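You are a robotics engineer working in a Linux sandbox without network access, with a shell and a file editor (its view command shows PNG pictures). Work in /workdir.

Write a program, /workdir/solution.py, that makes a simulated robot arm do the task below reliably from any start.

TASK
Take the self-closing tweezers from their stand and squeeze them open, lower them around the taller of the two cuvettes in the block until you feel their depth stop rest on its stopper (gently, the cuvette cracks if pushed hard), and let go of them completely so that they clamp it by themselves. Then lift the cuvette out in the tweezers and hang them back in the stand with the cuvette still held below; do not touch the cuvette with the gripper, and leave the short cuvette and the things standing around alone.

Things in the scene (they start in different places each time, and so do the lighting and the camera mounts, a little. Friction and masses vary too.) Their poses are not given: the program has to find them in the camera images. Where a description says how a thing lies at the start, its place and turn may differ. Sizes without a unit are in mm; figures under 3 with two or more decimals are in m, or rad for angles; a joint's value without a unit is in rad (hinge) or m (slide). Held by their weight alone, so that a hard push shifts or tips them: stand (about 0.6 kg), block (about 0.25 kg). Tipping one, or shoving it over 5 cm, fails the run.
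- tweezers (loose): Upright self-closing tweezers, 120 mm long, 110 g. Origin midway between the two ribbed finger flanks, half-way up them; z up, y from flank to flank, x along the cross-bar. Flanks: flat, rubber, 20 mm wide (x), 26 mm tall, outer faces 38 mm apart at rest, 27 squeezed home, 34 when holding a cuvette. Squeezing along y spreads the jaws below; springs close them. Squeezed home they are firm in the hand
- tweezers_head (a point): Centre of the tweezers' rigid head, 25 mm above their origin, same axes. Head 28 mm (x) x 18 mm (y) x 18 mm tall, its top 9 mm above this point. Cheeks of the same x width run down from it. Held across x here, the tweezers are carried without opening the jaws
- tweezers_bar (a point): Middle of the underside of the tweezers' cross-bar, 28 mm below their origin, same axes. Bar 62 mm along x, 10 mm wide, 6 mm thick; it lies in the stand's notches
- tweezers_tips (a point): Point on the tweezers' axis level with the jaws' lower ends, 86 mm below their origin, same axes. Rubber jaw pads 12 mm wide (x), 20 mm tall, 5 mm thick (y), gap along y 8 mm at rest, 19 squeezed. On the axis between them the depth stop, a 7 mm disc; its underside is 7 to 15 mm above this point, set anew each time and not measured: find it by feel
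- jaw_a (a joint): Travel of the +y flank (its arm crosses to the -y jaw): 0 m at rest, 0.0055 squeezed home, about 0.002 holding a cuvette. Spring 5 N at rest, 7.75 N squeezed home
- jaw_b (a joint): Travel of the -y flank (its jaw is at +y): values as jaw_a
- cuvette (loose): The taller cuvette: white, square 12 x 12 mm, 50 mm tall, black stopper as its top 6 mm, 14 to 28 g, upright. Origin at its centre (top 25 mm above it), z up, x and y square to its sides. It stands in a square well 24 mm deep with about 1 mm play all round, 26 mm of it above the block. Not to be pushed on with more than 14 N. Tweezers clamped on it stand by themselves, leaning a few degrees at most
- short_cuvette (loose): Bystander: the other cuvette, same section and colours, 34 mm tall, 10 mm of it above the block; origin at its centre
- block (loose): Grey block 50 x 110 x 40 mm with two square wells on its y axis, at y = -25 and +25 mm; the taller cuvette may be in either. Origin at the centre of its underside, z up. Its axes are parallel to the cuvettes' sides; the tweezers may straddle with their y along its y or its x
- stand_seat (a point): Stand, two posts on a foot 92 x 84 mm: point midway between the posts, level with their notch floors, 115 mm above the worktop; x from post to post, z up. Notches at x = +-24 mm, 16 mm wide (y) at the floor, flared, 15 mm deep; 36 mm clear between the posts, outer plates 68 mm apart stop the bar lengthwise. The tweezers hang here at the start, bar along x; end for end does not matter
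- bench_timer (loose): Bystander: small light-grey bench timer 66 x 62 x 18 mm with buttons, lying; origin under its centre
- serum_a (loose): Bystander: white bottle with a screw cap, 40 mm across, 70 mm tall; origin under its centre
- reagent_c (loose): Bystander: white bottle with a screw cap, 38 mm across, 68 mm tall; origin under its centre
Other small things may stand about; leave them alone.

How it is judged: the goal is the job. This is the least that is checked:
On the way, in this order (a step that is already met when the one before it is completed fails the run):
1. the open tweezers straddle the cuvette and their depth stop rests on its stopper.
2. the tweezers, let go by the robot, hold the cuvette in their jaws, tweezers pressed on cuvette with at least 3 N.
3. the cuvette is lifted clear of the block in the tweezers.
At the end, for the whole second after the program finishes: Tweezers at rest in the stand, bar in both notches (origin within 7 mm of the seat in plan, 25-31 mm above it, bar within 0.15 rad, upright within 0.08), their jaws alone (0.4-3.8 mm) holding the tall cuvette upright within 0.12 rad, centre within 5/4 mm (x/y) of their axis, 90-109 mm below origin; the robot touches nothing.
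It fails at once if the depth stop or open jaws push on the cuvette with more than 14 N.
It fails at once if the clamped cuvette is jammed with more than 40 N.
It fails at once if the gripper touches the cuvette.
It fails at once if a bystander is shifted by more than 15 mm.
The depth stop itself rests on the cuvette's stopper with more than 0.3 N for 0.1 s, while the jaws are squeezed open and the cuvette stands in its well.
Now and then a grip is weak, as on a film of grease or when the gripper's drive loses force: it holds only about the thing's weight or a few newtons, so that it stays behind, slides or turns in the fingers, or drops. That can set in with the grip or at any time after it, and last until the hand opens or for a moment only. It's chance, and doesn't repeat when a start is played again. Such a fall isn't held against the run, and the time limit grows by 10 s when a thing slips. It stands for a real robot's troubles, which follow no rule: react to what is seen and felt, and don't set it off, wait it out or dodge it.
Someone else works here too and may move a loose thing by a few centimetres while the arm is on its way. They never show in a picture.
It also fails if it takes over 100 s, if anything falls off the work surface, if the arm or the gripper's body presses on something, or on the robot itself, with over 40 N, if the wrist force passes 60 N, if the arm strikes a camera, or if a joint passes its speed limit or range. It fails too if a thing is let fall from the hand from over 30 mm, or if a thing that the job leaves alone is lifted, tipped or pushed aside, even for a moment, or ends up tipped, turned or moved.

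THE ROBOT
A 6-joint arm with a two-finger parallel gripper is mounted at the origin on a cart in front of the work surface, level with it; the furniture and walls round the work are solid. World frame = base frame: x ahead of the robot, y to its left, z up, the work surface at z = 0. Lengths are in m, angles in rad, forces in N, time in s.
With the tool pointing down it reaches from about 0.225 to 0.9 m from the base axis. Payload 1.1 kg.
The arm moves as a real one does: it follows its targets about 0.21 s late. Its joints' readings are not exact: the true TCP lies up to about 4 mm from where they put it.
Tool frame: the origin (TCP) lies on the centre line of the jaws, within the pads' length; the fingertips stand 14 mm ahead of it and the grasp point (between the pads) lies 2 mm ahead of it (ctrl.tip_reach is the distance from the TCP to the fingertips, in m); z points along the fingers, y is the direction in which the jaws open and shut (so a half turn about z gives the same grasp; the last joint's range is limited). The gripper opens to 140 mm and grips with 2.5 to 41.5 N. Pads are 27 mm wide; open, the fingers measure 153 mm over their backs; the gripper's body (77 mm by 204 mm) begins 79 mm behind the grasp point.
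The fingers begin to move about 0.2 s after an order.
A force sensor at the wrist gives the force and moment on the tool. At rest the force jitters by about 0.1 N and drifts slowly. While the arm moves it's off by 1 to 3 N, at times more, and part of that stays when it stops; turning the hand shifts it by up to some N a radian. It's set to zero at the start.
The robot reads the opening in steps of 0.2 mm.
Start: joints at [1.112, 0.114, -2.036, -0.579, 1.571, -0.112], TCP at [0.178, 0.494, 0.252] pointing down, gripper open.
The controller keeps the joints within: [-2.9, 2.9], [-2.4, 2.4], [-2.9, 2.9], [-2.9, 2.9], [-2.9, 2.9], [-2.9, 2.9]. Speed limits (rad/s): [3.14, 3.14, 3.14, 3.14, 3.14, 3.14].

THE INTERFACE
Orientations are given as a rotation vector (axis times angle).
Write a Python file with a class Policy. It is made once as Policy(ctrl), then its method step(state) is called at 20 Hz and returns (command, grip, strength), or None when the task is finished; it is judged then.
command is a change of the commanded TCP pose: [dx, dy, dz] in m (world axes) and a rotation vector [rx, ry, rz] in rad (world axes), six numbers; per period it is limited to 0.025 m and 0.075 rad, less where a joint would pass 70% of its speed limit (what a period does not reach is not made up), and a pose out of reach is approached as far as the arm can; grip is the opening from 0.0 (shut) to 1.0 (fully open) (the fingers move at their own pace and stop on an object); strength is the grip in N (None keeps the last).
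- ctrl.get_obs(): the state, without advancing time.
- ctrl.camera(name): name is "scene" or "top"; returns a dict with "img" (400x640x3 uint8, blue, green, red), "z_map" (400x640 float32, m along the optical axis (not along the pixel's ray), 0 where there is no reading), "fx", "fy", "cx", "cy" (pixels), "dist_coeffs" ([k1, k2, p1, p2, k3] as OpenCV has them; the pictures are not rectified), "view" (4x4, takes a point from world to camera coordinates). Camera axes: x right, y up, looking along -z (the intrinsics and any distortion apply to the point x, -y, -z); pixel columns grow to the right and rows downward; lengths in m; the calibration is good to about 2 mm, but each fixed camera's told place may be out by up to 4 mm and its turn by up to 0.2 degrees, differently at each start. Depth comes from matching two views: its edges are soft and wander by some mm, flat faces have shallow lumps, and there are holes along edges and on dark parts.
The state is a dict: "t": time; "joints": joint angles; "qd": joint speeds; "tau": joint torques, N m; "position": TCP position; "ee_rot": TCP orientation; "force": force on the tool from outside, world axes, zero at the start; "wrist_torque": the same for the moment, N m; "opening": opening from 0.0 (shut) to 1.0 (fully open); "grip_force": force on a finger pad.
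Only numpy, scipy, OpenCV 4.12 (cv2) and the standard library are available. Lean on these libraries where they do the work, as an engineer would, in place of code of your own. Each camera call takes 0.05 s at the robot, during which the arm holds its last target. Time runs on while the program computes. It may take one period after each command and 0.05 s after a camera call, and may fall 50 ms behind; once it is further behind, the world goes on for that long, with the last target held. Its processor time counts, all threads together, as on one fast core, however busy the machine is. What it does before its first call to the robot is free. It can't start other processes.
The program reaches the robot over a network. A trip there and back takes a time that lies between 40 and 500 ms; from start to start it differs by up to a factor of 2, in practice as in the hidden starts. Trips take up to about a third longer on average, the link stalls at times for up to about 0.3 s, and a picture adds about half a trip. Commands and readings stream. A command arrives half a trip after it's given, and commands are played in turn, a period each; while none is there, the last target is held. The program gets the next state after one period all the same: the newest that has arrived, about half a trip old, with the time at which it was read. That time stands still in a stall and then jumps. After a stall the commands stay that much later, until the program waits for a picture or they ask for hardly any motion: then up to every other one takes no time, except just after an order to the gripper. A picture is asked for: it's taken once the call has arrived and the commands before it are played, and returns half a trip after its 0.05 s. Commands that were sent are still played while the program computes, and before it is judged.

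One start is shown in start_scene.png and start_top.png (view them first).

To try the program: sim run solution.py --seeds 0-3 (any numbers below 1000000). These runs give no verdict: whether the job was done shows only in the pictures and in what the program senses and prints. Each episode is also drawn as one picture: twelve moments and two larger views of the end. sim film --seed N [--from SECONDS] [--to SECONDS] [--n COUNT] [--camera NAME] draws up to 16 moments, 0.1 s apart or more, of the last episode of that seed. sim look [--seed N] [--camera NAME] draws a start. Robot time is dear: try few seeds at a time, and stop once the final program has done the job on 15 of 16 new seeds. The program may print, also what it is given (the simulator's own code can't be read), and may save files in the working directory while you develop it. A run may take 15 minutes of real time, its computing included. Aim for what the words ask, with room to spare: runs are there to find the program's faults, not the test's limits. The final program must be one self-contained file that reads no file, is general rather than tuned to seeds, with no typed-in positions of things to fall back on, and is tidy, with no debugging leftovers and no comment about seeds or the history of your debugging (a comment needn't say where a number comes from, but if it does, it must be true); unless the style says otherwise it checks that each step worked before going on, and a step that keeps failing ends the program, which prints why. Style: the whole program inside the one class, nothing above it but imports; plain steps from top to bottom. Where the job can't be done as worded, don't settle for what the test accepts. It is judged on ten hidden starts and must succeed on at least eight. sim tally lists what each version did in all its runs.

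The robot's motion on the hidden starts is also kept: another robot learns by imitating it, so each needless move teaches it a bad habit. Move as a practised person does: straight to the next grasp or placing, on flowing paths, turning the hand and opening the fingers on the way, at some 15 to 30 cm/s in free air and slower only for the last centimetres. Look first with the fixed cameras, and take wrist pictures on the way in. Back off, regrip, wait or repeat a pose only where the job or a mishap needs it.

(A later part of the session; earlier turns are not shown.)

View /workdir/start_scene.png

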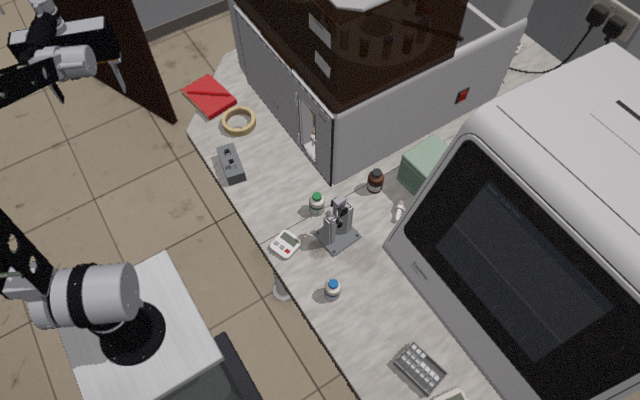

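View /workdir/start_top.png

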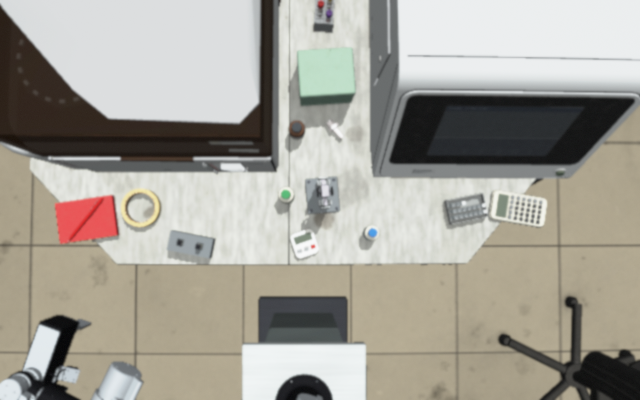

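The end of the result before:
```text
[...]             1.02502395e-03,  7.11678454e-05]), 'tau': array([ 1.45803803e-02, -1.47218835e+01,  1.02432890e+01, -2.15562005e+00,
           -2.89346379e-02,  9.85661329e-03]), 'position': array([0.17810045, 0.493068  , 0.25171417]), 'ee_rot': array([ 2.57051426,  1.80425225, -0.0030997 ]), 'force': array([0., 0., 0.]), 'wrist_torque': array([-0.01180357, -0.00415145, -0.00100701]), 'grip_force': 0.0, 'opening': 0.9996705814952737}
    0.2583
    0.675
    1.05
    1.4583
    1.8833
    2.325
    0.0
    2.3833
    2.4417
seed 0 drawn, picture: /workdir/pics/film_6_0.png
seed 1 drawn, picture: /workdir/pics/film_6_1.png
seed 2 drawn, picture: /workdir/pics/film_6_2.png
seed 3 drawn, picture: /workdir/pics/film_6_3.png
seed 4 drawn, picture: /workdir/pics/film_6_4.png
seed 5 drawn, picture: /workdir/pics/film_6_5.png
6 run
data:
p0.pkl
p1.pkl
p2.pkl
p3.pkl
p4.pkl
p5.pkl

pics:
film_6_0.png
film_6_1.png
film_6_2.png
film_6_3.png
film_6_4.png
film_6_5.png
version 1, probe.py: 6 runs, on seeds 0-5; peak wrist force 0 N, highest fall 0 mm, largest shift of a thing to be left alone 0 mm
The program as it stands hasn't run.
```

```bash
cd /workdir; cat > v.py <<'E'
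import pickle,numpy as np,cv2
np.set_printoptions(precision=4,suppress=True)
for n in ('scene','top'):
  ims=[]
  for i in range(6):
    d=pickle.load(open(f'data/p{i}.pkl','rb')); c=d[n+'0']
    if i<2: print(n,{k:v for k,v in c.items() if k not in('img','z_map')}, np.linalg.inv(c['view'])[:3,3])
    ims.append(c['img'])
    if i==0:
        z=c['z_map'];z1=d[n+'1']['z_map'];m=(z>0)&(z1>0);print(np.median(np.abs(z-z1)[m]),np.std((c['img'].astype(float)-d[n+'1']['img'])))
  cv2.imwrite(f'pics/all_{n}.png',np.vstack([np.hstack(ims[i:i+2]) for i in (0,2,4)]))
E
python3 v.py
```

View /workdir/pics/all_scene.png

View /workdir/pics/all_top.png

View /workdir/pics/film_6_0.png

```text
scene {'fx': 473.4445142193841, 'fy': 473.4445142193841, 'cx': 317.49075910940826, 'cy': 205.5011767788698, 'dist_coeffs': array([-0.0398,  0.    ,  0.    ,  0.    ,  0.    ]), 'view': array([[ 0.8405, -0.5418, -0.0017, -0.45  ],
       [ 0.4614,  0.7143,  0.5262, -0.3218],
       [-0.2839, -0.4431,  0.8504, -1.0383],
       [ 0.    ,  0.    ,  0.    ,  1.    ]])} [ 0.232  -0.474   1.0515]
0.002963066 4.05240219396593
scene {'fx': 473.4445142193841, 'fy': 473.4445142193841, 'cx': 317.49075910940826, 'cy': 205.5011767788698, 'dist_coeffs': array([-0.0398,  0.    ,  0.    ,  0.    ,  0.    ]), 'view': array([[ 0.8479, -0.5301,  0.0026, -0.4448],
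       [ 0.4529,  0.727 ,  0.516 , -0.2831],
       [-0.2754, -0.4364,  0.8566, -1.0627],
       [ 0.    ,  0.    ,  0.    ,  1.    ]])} [ 0.2127 -0.4937  1.0575]
top {'fx': 552.865511423594, 'fy': 552.865511423594, 'cx': 311.4616970870752, 'cy': 197.827472128892, 'dist_coeffs': array([-0.0529,  0.    ,  0.    ,  0.    ,  0.    ]), 'view': array([[-0.0194, -0.9998,  0.0073,  0.0061],
       [ 0.9994, -0.0192,  0.0304, -0.5056],
       [-0.0303,  0.0078,  0.9995, -1.4152],
       [ 0.    ,  0.    ,  0.    ,  1.    ]])} [0.4625 0.0075 1.4298]
0.004036188 0.798236795719419
top {'fx': 552.865511423594, 'fy': 552.865511423594, 'cx': 311.4616970870752, 'cy': 197.827472128892, 'dist_coeffs': array([-0.0529,  0.    ,  0.    ,  0.    ,  0.    ]), 'view': array([[-0.0291, -0.9996, -0.0039,  0.0197],
       [ 0.9982, -0.0293,  0.0516, -0.5214],
       [-0.0517, -0.0024,  0.9987, -1.4314],
       [ 0.    ,  0.    ,  0.    ,  1.    ]])} [0.447  0.001  1.4565]
```

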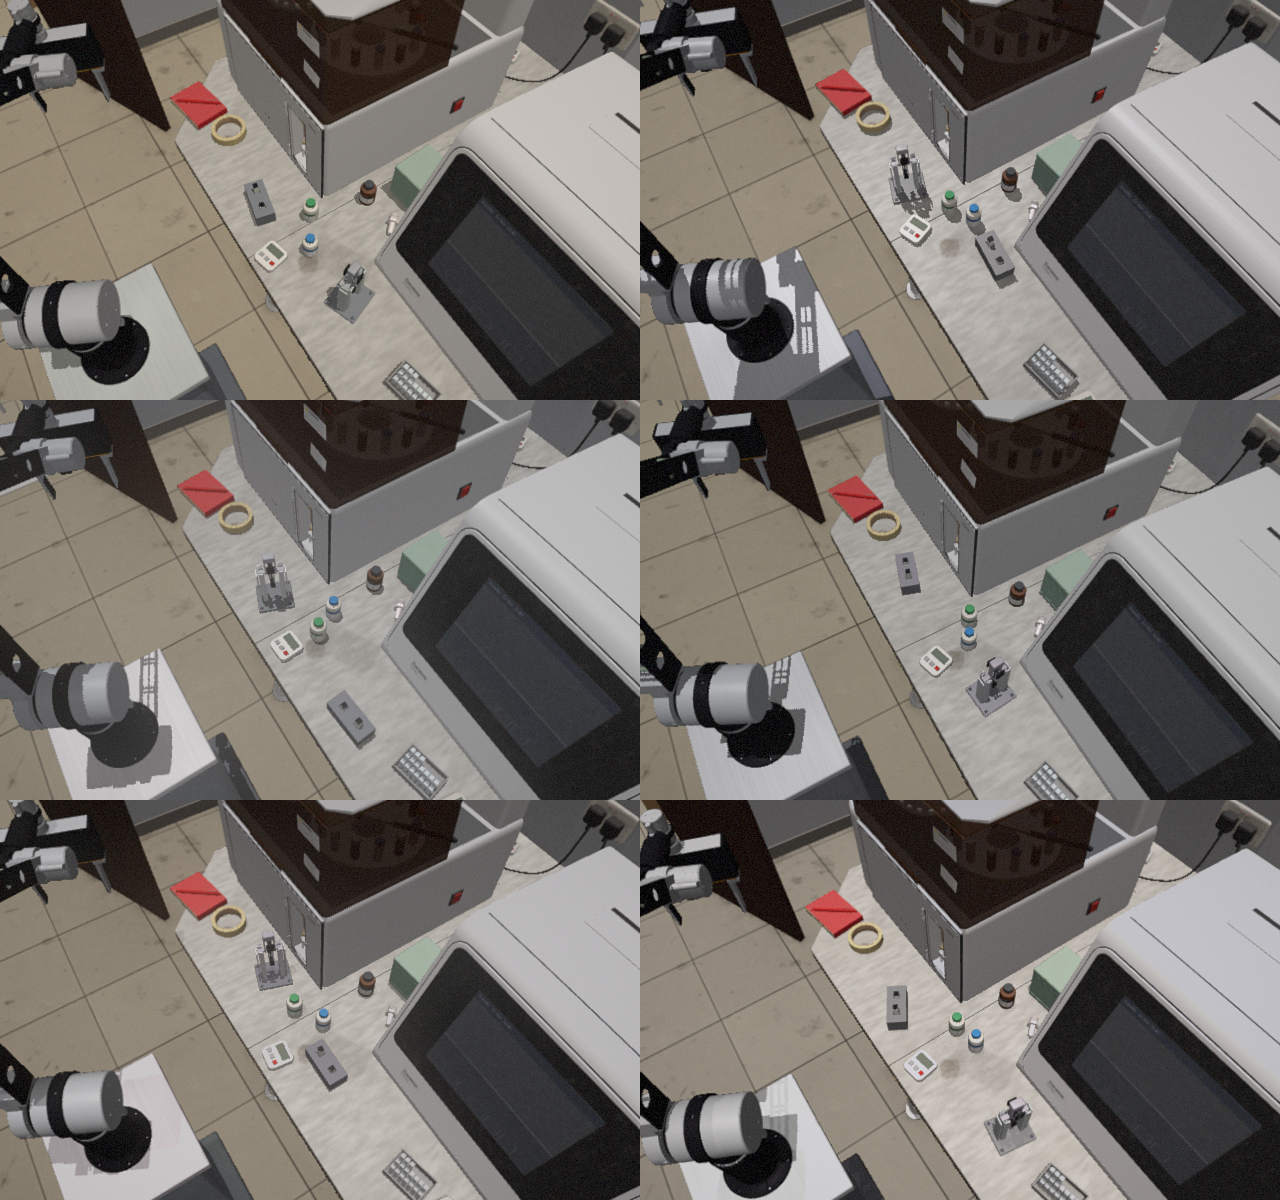

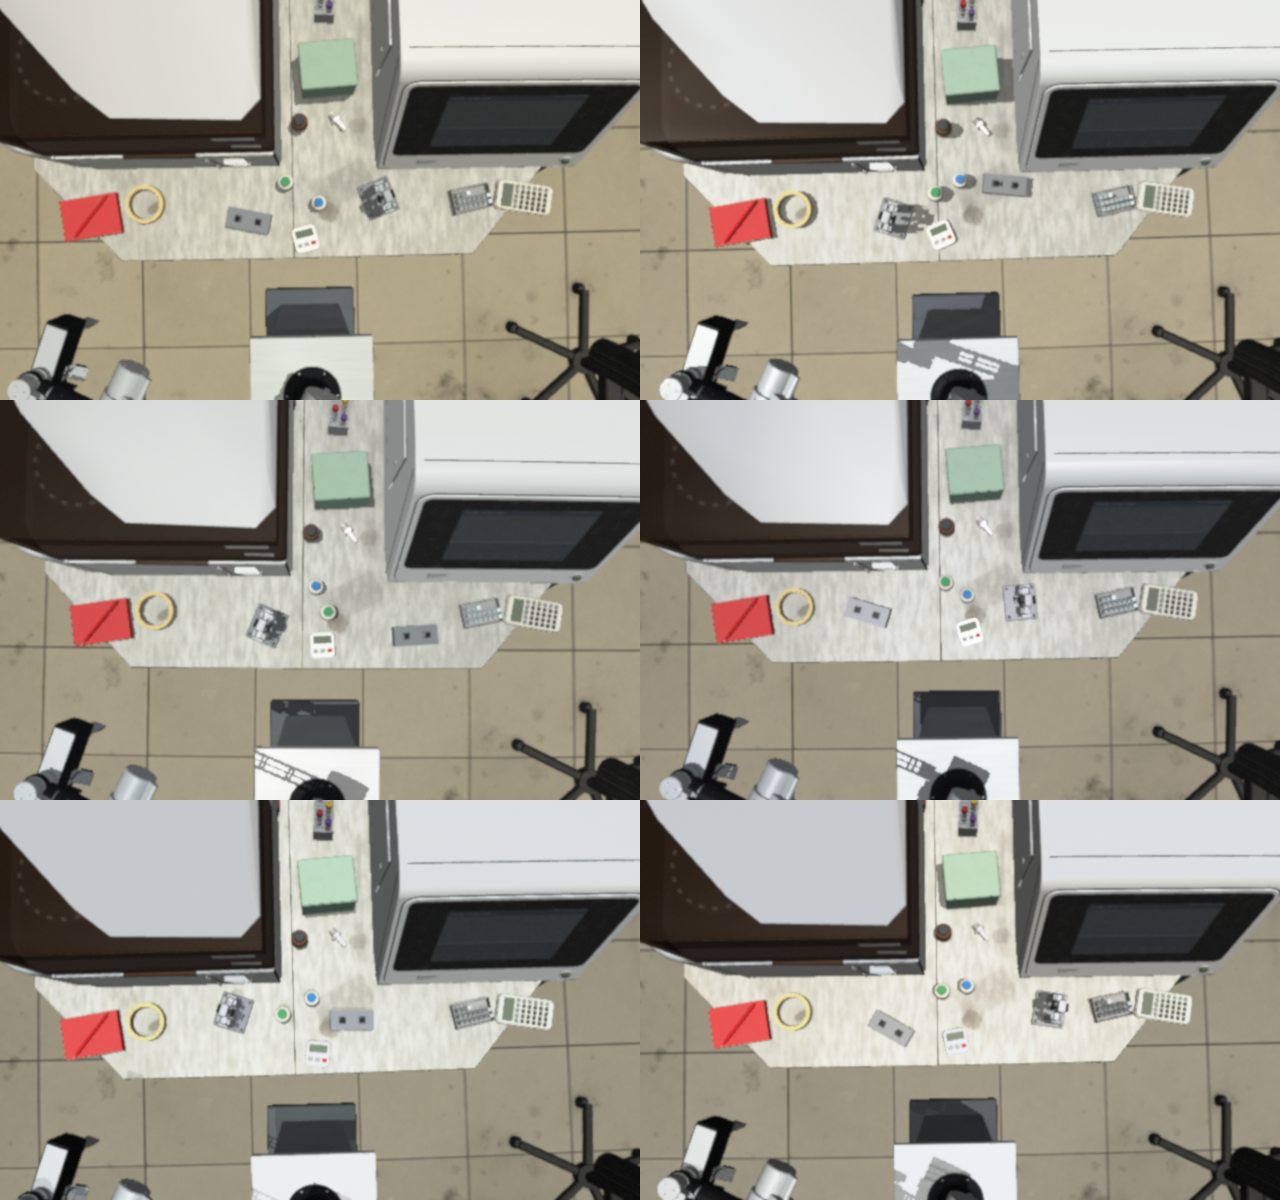

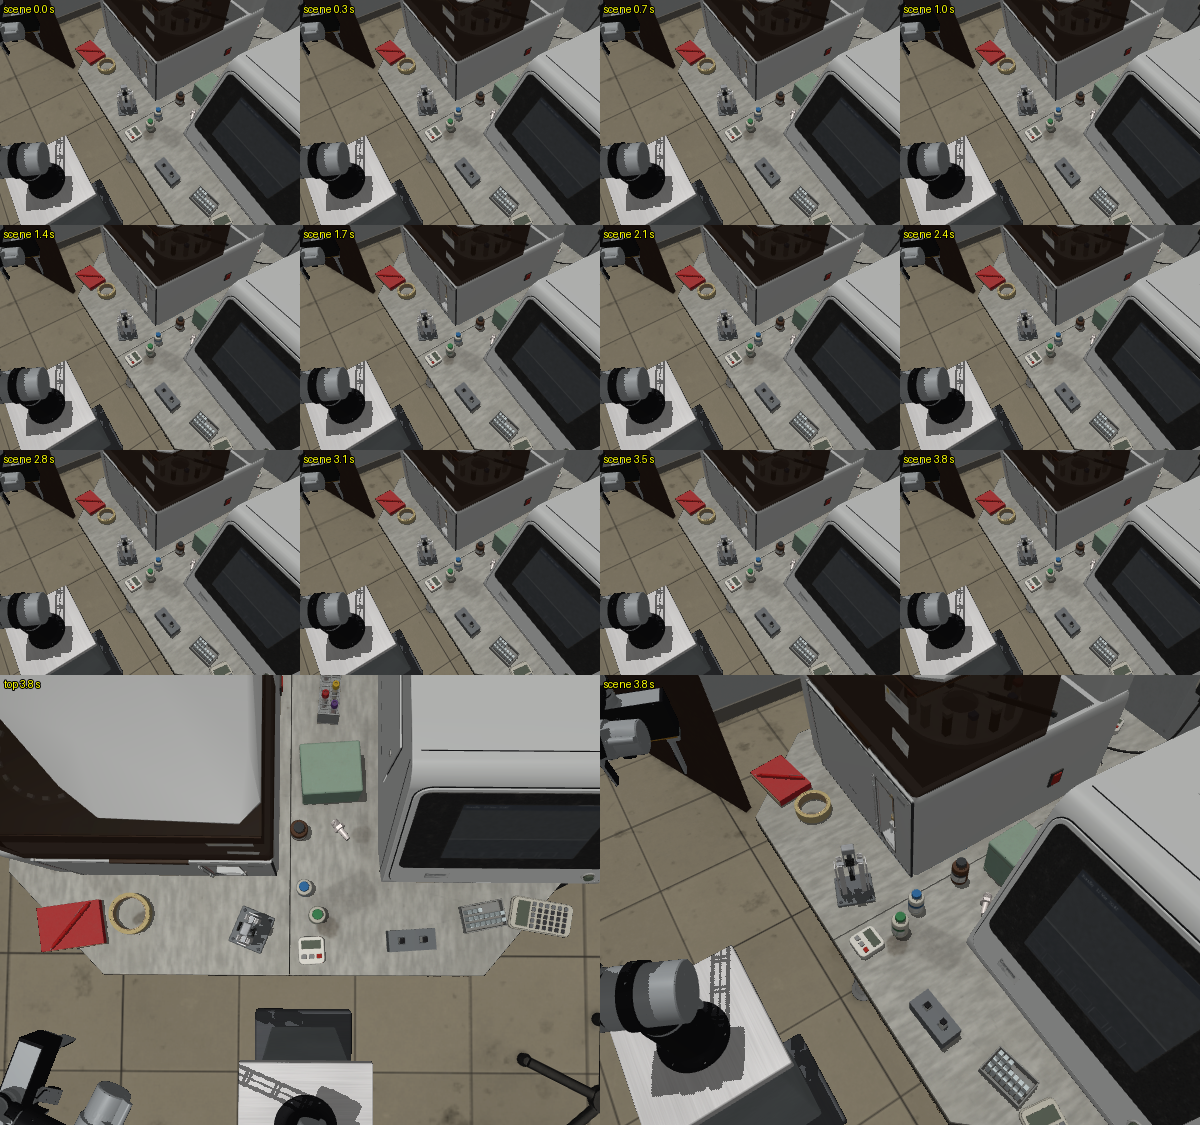

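```bash
cd /workdir; cat > lib.py <<'E'
import pickle,numpy as np,cv2
np.set_printoptions(precision=4,suppress=True,linewidth=160)
def K(c): return np.array([[c['fx'],0,c['cx']],[0,c['fy'],c['cy']],[0,0,1]])
def cloud(c):
    v,u=np.mgrid[:400,:640]
    r=cv2.undistortPoints(np.stack([u,v],-1).reshape(-1,1,2).astype(np.float64),K(c),c['dist_coeffs']).reshape(400,640,2)
    z=c['z_map'];P=np.stack([r[...,0]*z,-r[...,1]*z,-z],-1)
    T=np.linalg.inv(c['view']);W=P@T[:3,:3].T+T[:3,3];W[z==0]=np.nan
    return W
def proj(c,P):
    P=np.asarray(P,float);Q=P@c['view'][:3,:3].T+c['view'][:3,3]
    x=Q[...,0]/-Q[...,2];y=Q[...,1]/Q[...,2];f=1+c['dist_coeffs'][0]*(x*x+y*y)
    return np.stack([c['fx']*x*f+c['cx'],c['fy']*y*f+c['cy']],-1)
def hcol(h,lo=-.01,hi=.19):
    im=cv2.applyColorMap(np.clip(np.nan_to_num((h-lo)/(hi-lo))*255,0,255).astype(np.uint8),cv2.COLORMAP_TURBO);im[np.isnan(h)]=0;return im
E
cat > v.py <<'E'
from lib import *
d=pickle.load(open('data/p0.pkl','rb'))
o=[]
for n,(x,y) in (('top',(210,140)),('scene',(220,160))):
    c=d[n+'0'];W=cloud(c)
    a=c['img'][y:y+165,x:x+200];b=hcol(W[...,2])[y:y+165,x:x+200]
    o.append(cv2.resize(np.hstack([a,b]),None,fx=4,fy=4,interpolation=cv2.INTER_NEAREST))
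cv2.imwrite('pics/a.png',np.vstack(o))
o=[]
for n in('top','scene'):
    c=d[n+'0'];W=cloud(c);o.append(hcol(W[...,2],-.02,.6))
cv2.imwrite('pics/b.png',np.hstack(o))
E
python3 v.py; sim look --seed 0 --camera wrist; sim look --seed 0 --camera foo; sim look --seed 0
```

View /workdir/pics/a.png

View /workdir/pics/b.png

```text
picture: /workdir/pics/look_3.png
refused: cameras: scene, top
refused: cameras: scene, top
```

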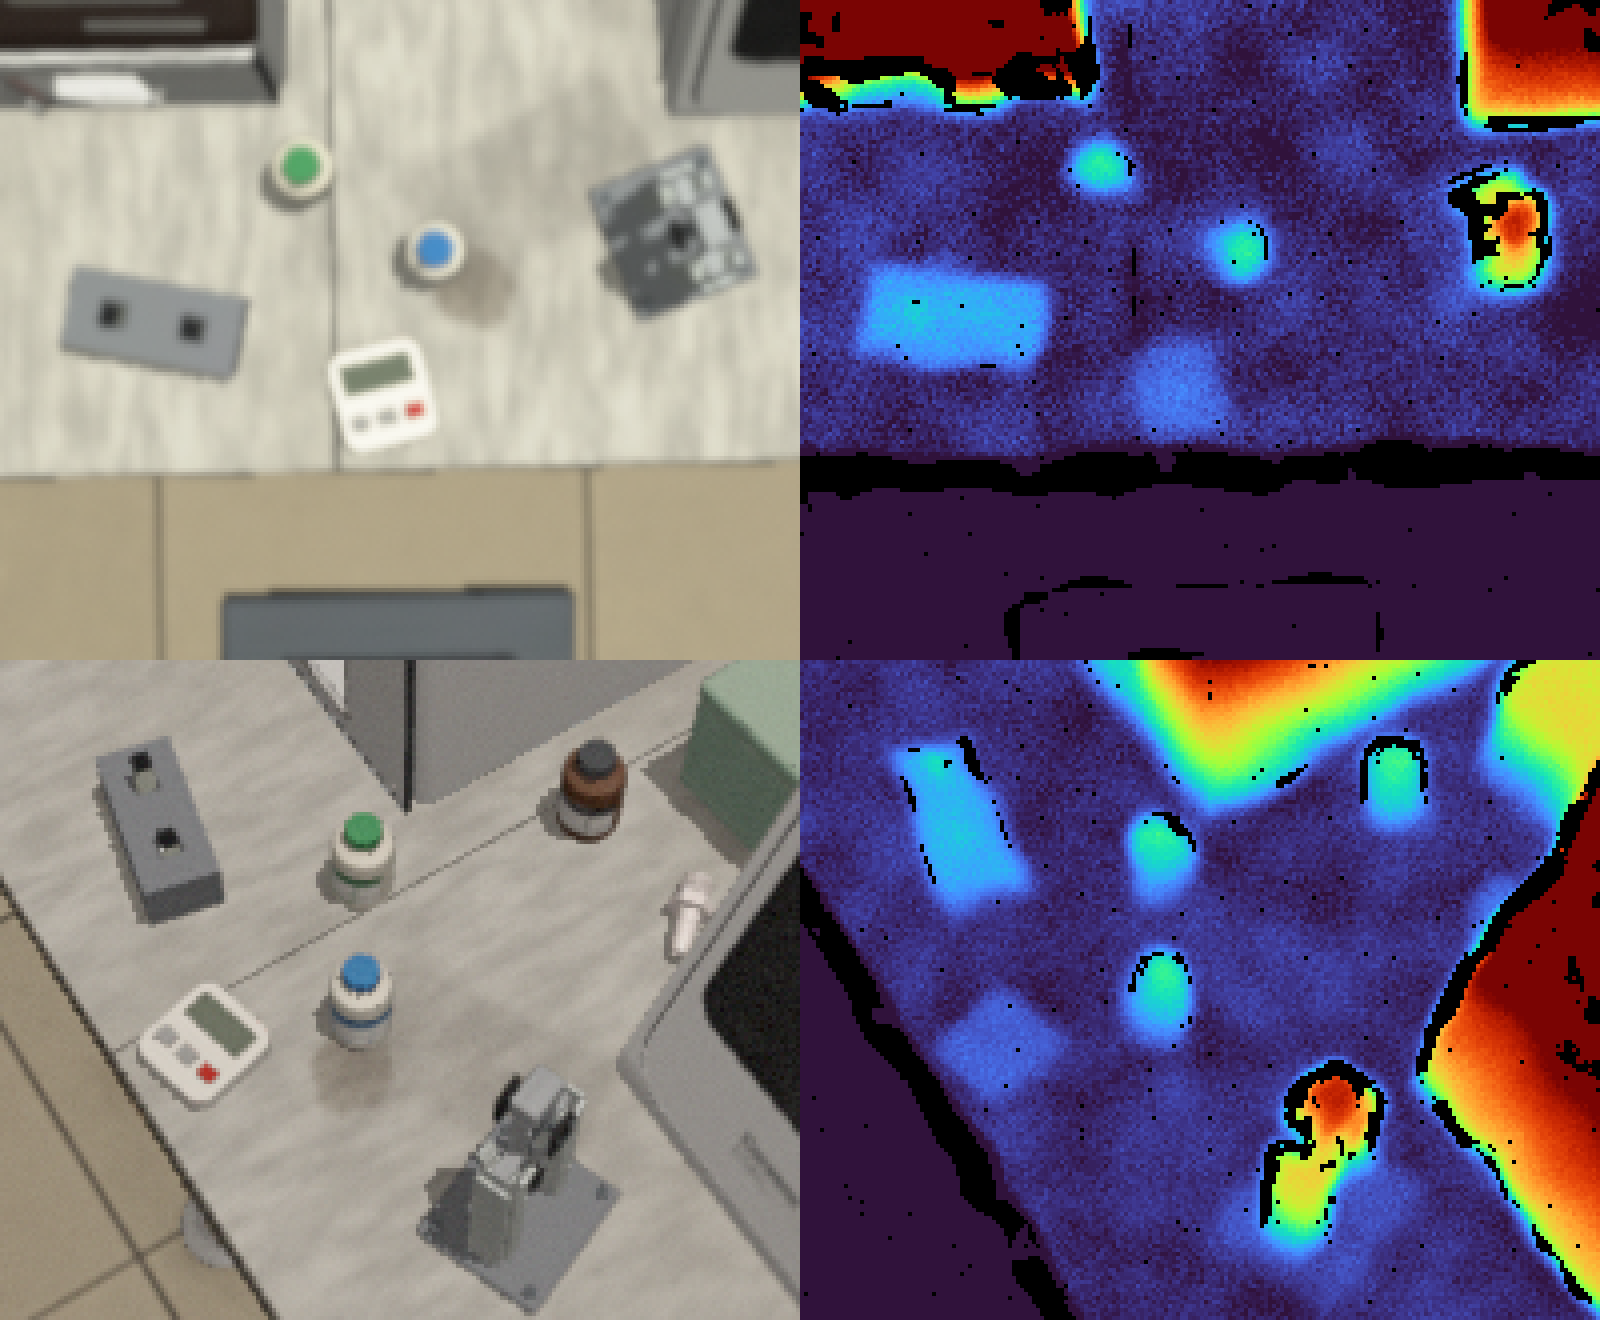

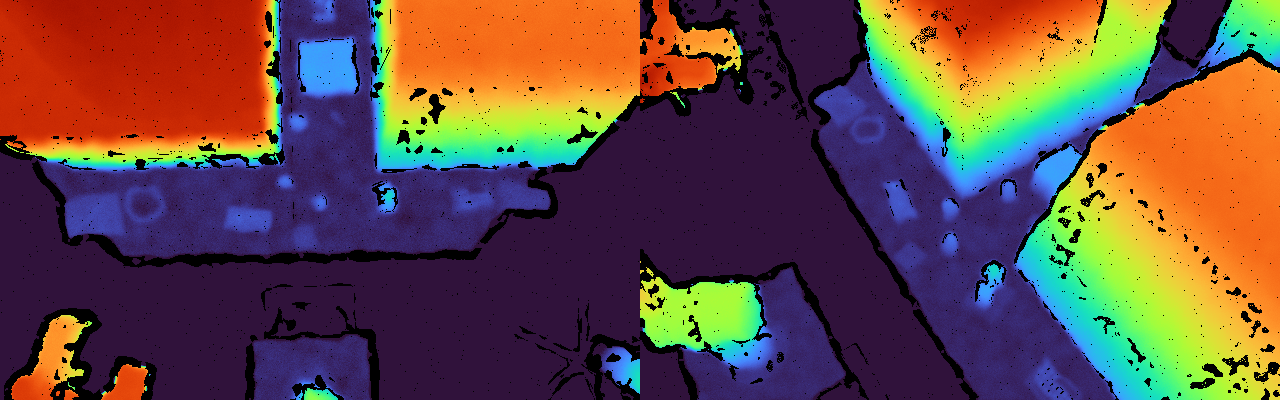

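```bash
cd /workdir; cat > v.py <<'E'
from lib import *
print(cv2.imread('pics/look_3.png').shape)
rows=[[],[],[],[]]
for i in range(6):
    d=pickle.load(open(f'data/p{i}.pkl','rb'))
    W=cloud(d['top0']);m=(W[...,2]>.14)&(W[...,2]<.19)&(W[...,0]<.545)&(W[...,0]>.3)&(abs(W[...,1])<.4)
    s=np.median(W[m],0)
    m=(W[...,2]>.03)&(W[...,2]<.05)&(W[...,0]<.55)&(W[...,0]>.3)&(abs(W[...,1])<.36)
    m=cv2.morphologyEx(m.astype(np.uint8),cv2.MORPH_CLOSE,np.ones((3,3)));m=cv2.morphologyEx(m,cv2.MORPH_OPEN,np.ones((9,9)))>0
    b=np.nanmedian(W[m],0);print(s,b)
    for k,(n,p) in enumerate((('top',s*[1,1,.5]),('scene',s*[1,1,.5]),('top',b),('scene',b))):
        u,v=proj(d[n+'0'],p).astype(int)
        im=np.mean([d[n+str(j)]['img'] for j in range(3)],0).astype(np.uint8)
        rows[k].append(cv2.resize(im[v-38:v+38,u-38:u+38],None,fx=4,fy=4,interpolation=cv2.INTER_CUBIC))
cv2.imwrite('pics/a.png',np.vstack([np.hstack(r) for r in rows]))
P=np.vstack([cloud(d[n+'0']).reshape(-1,3) for n in('top','scene')]);P=P[np.isfinite(P[:,0])]
for lo,hi in((.08,.15),(.15,.35),(-.35,-.18)):
  print(lo,hi,[(z,round(np.percentile(P[(P[:,1]>lo)&(P[:,1]<hi)&(P[:,0]>.53)&(abs(P[:,2]-z)<.02),0].tolist()+[9],3),3)) for z in(.2,.25,.3,.35,.4,.45,.5,.55)])
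E
python3 v.py
```

View /workdir/pics/a.png

```text
(400, 640, 3)
[ 0.5025 -0.1796  0.1583] [0.4551 0.1581 0.0345]
[0.4735 0.1619 0.1607] [ 0.5374 -0.1467  0.0399]
[0.4672 0.1369 0.1584] [ 0.4467 -0.2442  0.0369]
[ 0.5071 -0.1753  0.1587] [0.4832 0.2254 0.0366]
[0.5175 0.2006 0.1592] [ 0.4878 -0.1048  0.0332]
[ 0.498  -0.2515  0.1619] [0.4609 0.1722 0.0429]
0.08 0.15 [(0.2, np.float64(0.587)), (0.25, np.float64(0.587)), (0.3, np.float64(0.59)), (0.35, np.float64(0.594)), (0.4, np.float64(0.593)), (0.45, np.float64(0.595)), (0.5, np.float64(0.595)), (0.55, np.float64(0.608))]
0.15 0.35 [(0.2, np.float64(0.586)), (0.25, np.float64(0.587)), (0.3, np.float64(0.586)), (0.35, np.float64(0.591)), (0.4, np.float64(0.594)), (0.45, np.float64(0.596)), (0.5, np.float64(0.597)), (0.55, np.float64(0.609))]
-0.35 -0.18 [(0.2, np.float64(0.592)), (0.25, np.float64(0.609)), (0.3, np.float64(0.626)), (0.35, np.float64(0.648)), (0.4, np.float64(0.668)), (0.45, np.float64(0.695)), (0.5, np.float64(9.0)), (0.55, np.float64(9.0))]
```

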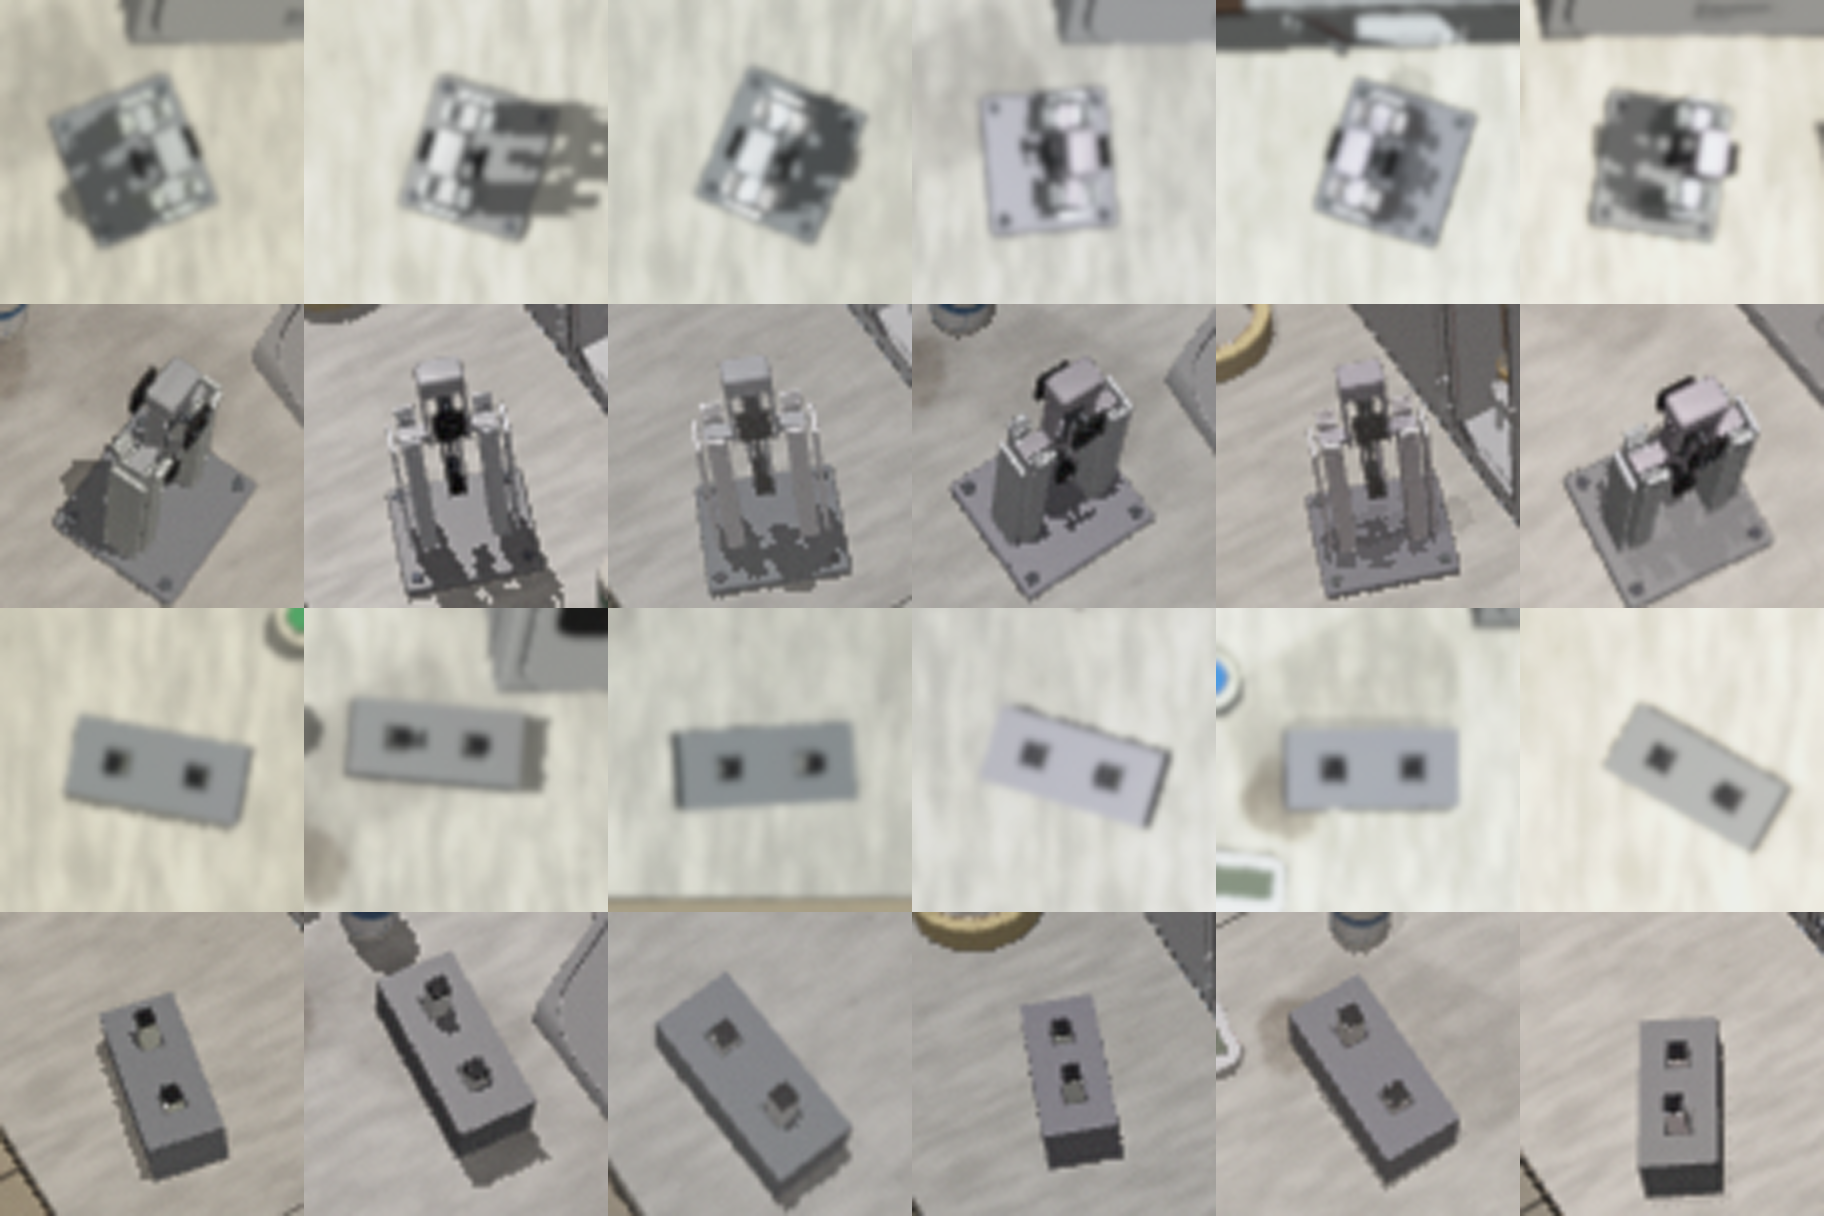

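```bash
cd /workdir; cat >> lib.py <<'E'
def rot2(a): return np.array([[np.cos(a),-np.sin(a)],[np.sin(a),np.cos(a)]])
def rectfit(c,xy,z,hx,hy,yaws):
    g=cv2.cvtColor(c['img'],cv2.COLOR_BGR2GRAY).astype(np.float32)
    t=np.linspace(-.9,.9,14);o=np.ones(14)
    P=np.vstack([np.c_[o*hx,t*hy],np.c_[-o*hx,t*hy],np.c_[t*hx,o*hy],np.c_[t*hx,-o*hy]]);N=np.repeat([[1,0],[-1,0],[0,1],[0,-1]],14,0)
    best=np.r_[xy,0]
    for st,n,ys in((.002,7,yaws),(.0005,4,np.arange(-4,5)*.012)):
        r=np.arange(-n,n+1)*st;G=np.stack(np.meshgrid(r,r),-1).reshape(-1,2)+best[:2];res=[]
        for a in ys+best[2]:
            v=[]
            for s in(1,-1):
                Q=((P+s*.002*N)@rot2(a).T)[None]+G[:,None]
                uv=proj(c,np.dstack([Q,np.full(Q.shape[:2],z)])).astype(np.float32)
                v.append(cv2.remap(g,uv,None,cv2.INTER_LINEAR))
            sc=np.sqrt(np.abs(v[0]-v[1])).mean(1);k=sc.argmax();res.append((sc[k],*G[k],a))
        best=np.array(max(res)[1:])
    return best
def rough(c):
    W=cloud(c);m=(W[...,2]>.14)&(W[...,2]<.19)&(W[...,0]<.545)&(W[...,0]>.3)&(abs(W[...,1])<.4)
    s=np.median(W[m],0)
    m=(W[...,2]>.025)&(W[...,2]<.055)&(W[...,0]<.57)&(W[...,0]>.3)&(abs(W[...,1])<.36)
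    m=cv2.morphologyEx(m.astype(np.uint8),cv2.MORPH_CLOSE,np.ones((3,3)));m=cv2.morphologyEx(m,cv2.MORPH_OPEN,np.ones((11,11)))>0
    b=np.nanmedian(W[m],0)
    ys=np.arange(-.75,.76,.05)
    return rectfit(c,s[:2],.006,.046,.042,ys),rectfit(c,b[:2],.04,.025,.055,ys)
E
cat > v.py <<'E'
from lib import *
for i in range(6):
    d=pickle.load(open(f'data/p{i}.pkl','rb'))
    s,b=rough(d['top0']);print(s,b,rectfit(d['scene0'],s[:2],.006,.046,.042,s[2]+np.arange(-2,3)*.05)-s,rectfit(d['scene0'],b[:2],.04,.025,.055,b[2]+np.arange(-2,3)*.05)-b)
E
python3 v.py
```

```text
[ 0.5025 -0.1746  0.338 ] [ 0.4489  0.1564 -0.2   ] [ 0.0035 -0.0055  0.012 ] [ 0.008 -0.003  0.   ]
[ 0.4735  0.1574 -0.324 ] [ 0.5467 -0.1492 -0.112 ] [-0.0055  0.001   0.012 ] [-0.013 -0.013 -0.012]
[ 0.4667  0.1319 -0.388 ] [ 0.4446 -0.2415  0.062 ] [-0.005  -0.0005  0.    ] [-0.005  -0.0035  0.    ]
[ 0.5036 -0.1718  0.088 ] [ 0.4861  0.2231 -0.312 ] [ 0.0015  0.001  -0.026 ] [-0.0035  0.002   0.012 ]
[ 0.515   0.1961 -0.338 ] [ 0.4834 -0.1053  0.    ] [-0.0015 -0.003   0.    ] [ 0.0035 -0.0015 -0.012 ]
[ 0.495  -0.2535 -0.176 ] [ 0.4559  0.1602 -0.526 ] [ 0.0025 -0.003  -0.012 ] [-0.002 -0.001 -0.012]
```

```bash
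cd /workdir; (cat lib.py; cat <<'E'
from scipy.spatial.transform import Rotation as Ro
import os
class Policy:
    def __init__(s, ctrl):
        s.c=ctrl; s.g=None; s.grip=1.;s.f=20;s.log=[];s.pics={}
    def step(s, st):
        s.st=st
        if s.g is None:
            s.p=st['position'].copy();s.R=Ro.from_rotvec(st['ee_rot']);s.g=s.run()
        cmd=next(s.g,None)
        s.log.append(dict(st,cmd=s.p.copy(),grip=s.grip))
        if cmd is None:
            pickle.dump((s.log,s.pics),open('/workdir/data/e%d.pkl'%int(s.S[0]*1e4),'wb'));return None
        return cmd,s.grip,s.f
    def go(s,p,R=None,v=.2):
        R=s.R if R is None else R
        d=np.array(p)-s.p;r=(R*s.R.inv()).as_rotvec()
        n=int(max(np.linalg.norm(d)/v,np.linalg.norm(r)/.7,.3)*20*1.3)
        u=np.diff((1-np.cos(np.linspace(0,np.pi,n+1)))/2)
        for k in u:
            s.p=s.p+d*k;s.R=Ro.from_rotvec(r*k)*s.R
            yield np.r_[d*k,r*k]
    def wait(s,t):
        for _ in range(int(t*20)): yield np.zeros(6)
    def snap(s,n):
        yield from s.wait(.6)
        s.pics[n]={k:s.c.camera(k) for k in('scene','top')};s.pics[n]['st']=st=s.c.get_obs()
        print(n,round(st['t'],2),st['position'],(st['position']-s.p)*1e3,st['force'],st['opening']*140,st['grip_force'])
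    def run(s):
        D=lambda a:Ro.from_euler('z',a)*Ro.from_euler('x',np.pi)
        yield from s.snap('start')
        S,B=rough(s.pics['start']['top']);s.S=S;sc=s.pics['start']['scene']
        S=(S+rectfit(sc,S[:2],.006,.046,.042,S[2]+np.arange(-2,3)*.05))/2
        print(S,B)
        s.grip=.45
        yield from s.go([*S[:2],.21],D(S[2]))
        yield from s.snap('hover')
        yield from s.go([*S[:2],.147],v=.08)
        yield from s.snap('down')
        s.grip=0
        yield from s.wait(1)
        yield from s.snap('grip')
        yield from s.go([*S[:2],.26],v=.1)
        yield from s.snap('lift')
        for i,a in enumerate((-.55,.3,1.0)):
            yield from s.go([.37,-.26,.6],Ro.from_rotvec(np.array([-.84,.54,0])*.55)*D(a))
            yield from s.snap('close%d'%i)
        yield from s.go([.42,-.22,.3],D(B[2]))
        yield from s.snap('b0')
        B=(B+rectfit(sc,B[:2],.04,.025,.055,B[2]+np.arange(-2,3)*.05))/2
        c=B[:2]+rot2(B[2])@[0,-.025]
        yield from s.go([*c,.175],D(B[2]))
        yield from s.snap('b1')
        f0=s.st['force']
        while s.p[2]>.132 and s.st['force'][2]-f0[2]<1.5:
            s.p[2]-=.0003
            yield np.array([0,0,-.0003,0,0,0])
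        yield from s.snap('touch')
        s.grip=.4
        yield from s.wait(1)
        yield from s.snap('free')
        z=s.p[2]
        yield from s.go([*c,z+.028],v=.08)
        yield from s.snap('head0')
        s.grip=0
        yield from s.wait(1)
        yield from s.snap('head1')
        yield from s.go([*c,.31],v=.1)
        yield from s.snap('out')
        yield from s.go([*S[:2],.31],D(S[2]))
        yield from s.snap('over')
        yield from s.go([*S[:2],.20],v=.1)
        yield from s.snap('in')
        f0=s.st['force']
        while s.p[2]>.165 and s.st['force'][2]-f0[2]<2:
            s.p[2]-=.0005
            yield np.array([0,0,-.0005,0,0,0])
        yield from s.snap('seat')
        s.grip=.4
        yield from s.wait(1)
        yield from s.go([*S[:2],.25],v=.1)
        yield from s.snap('end')
E
) > explore.py; sim run explore.py --seeds 0; ls data
```

```text
seed 0: stopped at 58.93 s: the program stopped with an error, or used up its computing time (58.93 s, 0.11 s of it while the program computed)
  peaks (forces smoothed over 0.04 s; joint_speed as a share of its limit): {'wrist_N': 10.71, 'joint_speed': 0.27}
  printed:
    Traceback (most recent call last):
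      File "/workdir/explore.py", line 53, in step
        pickle.dump((s.log,s.pics),open('/workdir/data/e%d.pkl'%int(s.S[0]*1e4),'wb'));return None
        ~~~~~~~~~~~^^^^^^^^^^^^^^^^^^^^^^^^^^^^^^^^^^^^^^^^^^^^^^^^^^^^^^^^^^^^^^^^^^^
    OSError: [Errno 27] File too large
    start 1.23 [0.1781 0.4931 0.2517] [-0.002  -0.0001  0.0075] [-0.1128 -0.2125 -0.2072] 139.95388140933832 0.0
    [ 0.4645  0.1314 -0.388 ] [ 0.4445 -0.2409  0.062 ]
    hover 5.7 [0.4648 0.1321 0.2107] [0.3214 0.6656 0.7448] [-0.0627 -0.566  -0.2461] 62.95187625322258 0.0
    down 8.03 [0.4648 0.1321 0.1478] [0.335  0.6446 0.7565] [ 0.8402 -0.7135 -0.1589] 62.95187625322258 0.0
    grip 10.37 [0.4648 0.1321 0.1478] [0.3434 0.6524 0.7561] [ 0.321  -0.6033  0.0995] 26.82297336006875 19.974206686019897
    lift 13.17 [0.4648 0.1321 0.2607] [0.3237 0.6424 0.7312] [ 0.4824 -0.2156 -0.9832] 26.82297336006875 19.971369802951813
    close0 17.92 [ 0.3703 -0.2593  0.6007] [0.3225 0.6604 0.7381] [ 0.085  -1.0019 -1.2873] 26.82297336006875 19.974326491355896
    close1 20.82 [ 0.3703 -0.2593  0.6007] [0.3229 0.6559 0.7454] [ 0.4845 -0.1131 -1.39  ] 26.82297336006875 19.973438680171967
    close2 23.45 [ 0.3703 -0.2593  0.6007] [0.3257 0.663  0.7377] [-0.0353 -0.055  -1.6538] 26.82297336006875 19.97176855802536
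    b0 26.77 [ 0.4203 -0.2193  0.3008] [0.3374 0.6509 0.7774] [ 0.3081 -0.8731 -1.4663] 26.82297336006875 19.971377849578857
    b1 29.13 [ 0.4439 -0.2675  0.1758] [0.3355 0.6594 0.7664] [ 0.3382 -0.3172 -0.9541] 26.82297336006875 19.97144043445587
    touch 35.54 [ 0.4462 -0.2692  0.1484] [ 2.628  -1.0774  4.033 ] [ 0.0445  0.4611 10.7516] 26.82297336006875 19.994411766529083
    free 37.87 [ 0.4435 -0.2672  0.1444] [-0.101   0.9581  0.0422] [ 0.3222 -0.2679 -0.2128] 56.01804640504154 0.0
    head0 39.64 [ 0.4439 -0.2675  0.1731] [0.3061 0.6455 0.7235] [ 0.6056  0.1961 -0.2129] 56.01804640504154 0.0
    head1 41.99 [ 0.4439 -0.2675  0.1732] [0.3501 0.6597 0.7577] [0.4554 0.2305 0.042 ] 17.334574620452596 19.993254476601408
    out 45.08 [ 0.4439 -0.2675  0.3107] [0.3104 0.6466 0.7308] [ 0.2188 -0.3266 -1.5294] 17.334574620452596 19.98950161544834
    over 49.01 [0.4648 0.1321 0.3107] [0.3217 0.6379 0.7392] [ 0.3091 -0.4303 -1.2119] 17.334574620452596 19.98973447167154
    in 51.71 [0.4648 0.1321 0.2008] [0.3326 0.6522 0.758 ] [ 0.4296 -0.3852 -1.6801] 17.334574620452596 19.989650446071785
    seat 55.54 [0.4674 0.1321 0.1785] [2.9007 0.6286 3.5054] [ 0.0441 -4.6751  8.4364] 17.517043826983674 20.14941194513227
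    end 58.83 [0.4648 0.1321 0.2507] [0.3091 0.6748 0.7241] [ 0.1534 -0.2125 -0.0499] 56.01804640504154 0.0
seed 0 drawn, picture: /workdir/pics/film_7_0.png
1 run
e4669.pkl
p0.pkl
p1.pkl
p2.pkl
p3.pkl
p4.pkl
p5.pkl
```

View /workdir/pics/film_7_0.png

```bash
cd /workdir; ls -l data; cat > v.py <<'E'
import pickle,io
from lib import *
class U(pickle._Unpickler): pass
u=U(open('data/e4669.pkl','rb'))
try: u.load()
except Exception as e: print(repr(e))
st=u.metastack+[u.stack]
for s in st: print([type(x).__name__ if not isinstance(x,str) else x for x in s])
log=st[0][0];k=st[1];pics={k[i]:k[i+1] for i in range(0,len(k)-1,2) if k[i+1]}
print(len(log),list(pics))
pickle.dump((log,pics),open('data/e0.pk','wb'))
E
python3 v.py
```

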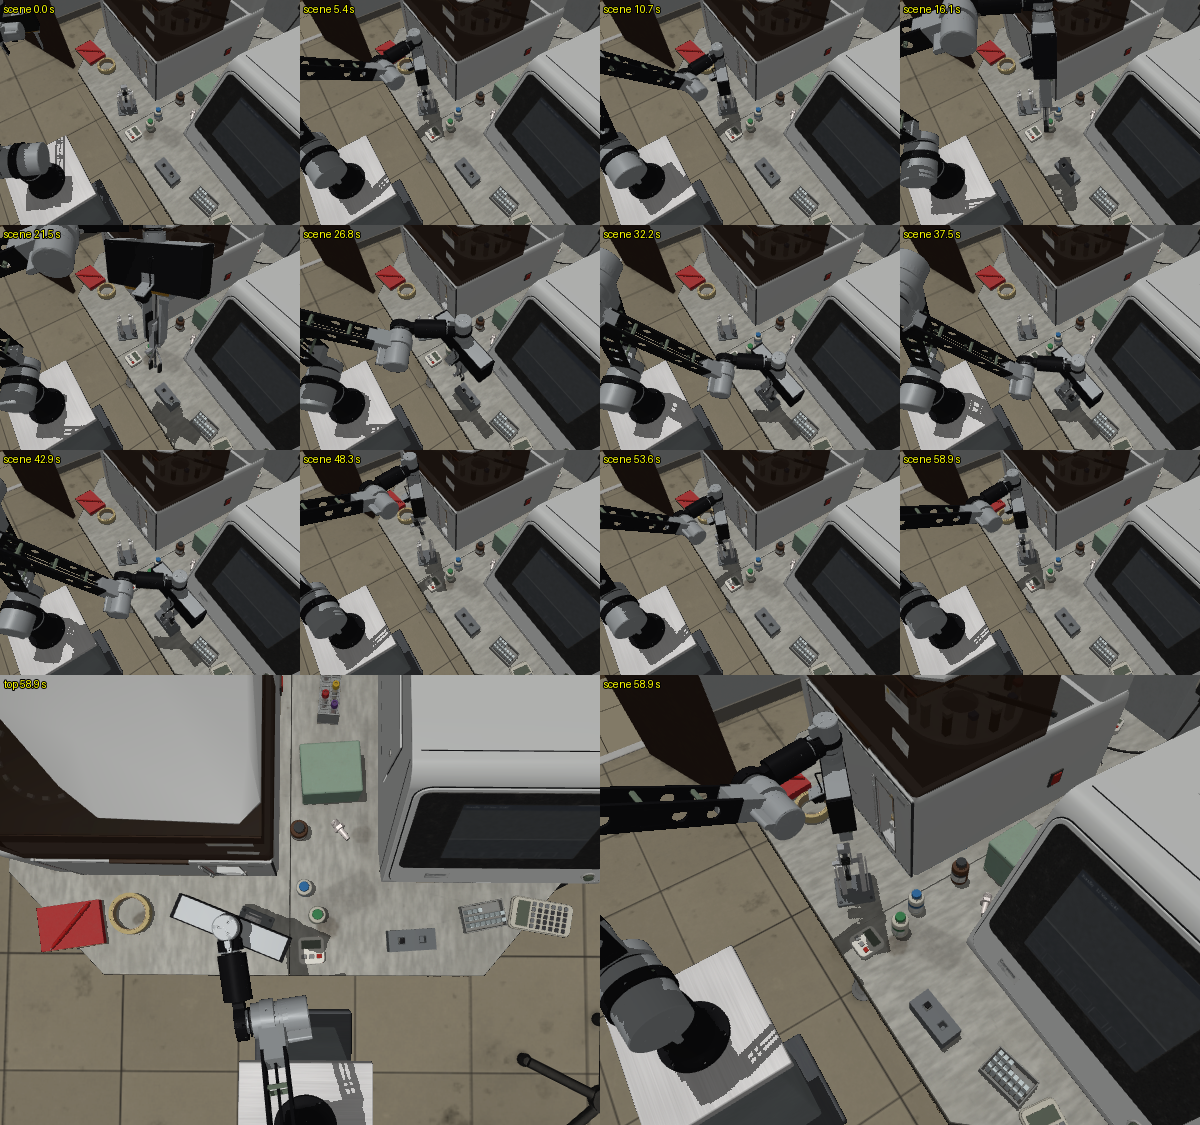

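```text
total 128560
-rw-r--r-- 1 agent agent 67108864 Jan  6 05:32 e4669.pkl
-rw-r--r-- 1 agent agent 10755135 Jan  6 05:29 p0.pkl
-rw-r--r-- 1 agent agent 10755135 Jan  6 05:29 p1.pkl
-rw-r--r-- 1 agent agent 10755135 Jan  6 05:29 p2.pkl
-rw-r--r-- 1 agent agent 10755135 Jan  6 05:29 p3.pkl
-rw-r--r-- 1 agent agent 10755135 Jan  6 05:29 p4.pkl
-rw-r--r-- 1 agent agent 10755135 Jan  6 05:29 p5.pkl
EOFError()
['list', 'dict']
['start', 'dict', 'hover', 'dict', 'down', 'dict', 'grip', 'dict', 'lift', 'dict', 'close0', 'dict', 'close1', 'dict', 'close2', 'dict', 'b0', 'dict', 'b1', 'dict', 'touch', 'dict', 'free', 'dict', 'head0', 'dict', 'head1', 'dict', 'out', 'dict', 'over', 'dict', 'in', 'dict', 'seat', 'dict', 'end', 'dict']
['scene', 'dict', 'top', 'dict']
['img', 'ndarray']
['int', 'tuple', 'UInt8DType', 'bool', 'bytes']
894 ['start', 'hover', 'down', 'grip', 'lift', 'close0', 'close1', 'close2', 'b0', 'b1', 'touch', 'free', 'head0', 'head1', 'out', 'over', 'in', 'seat']
```

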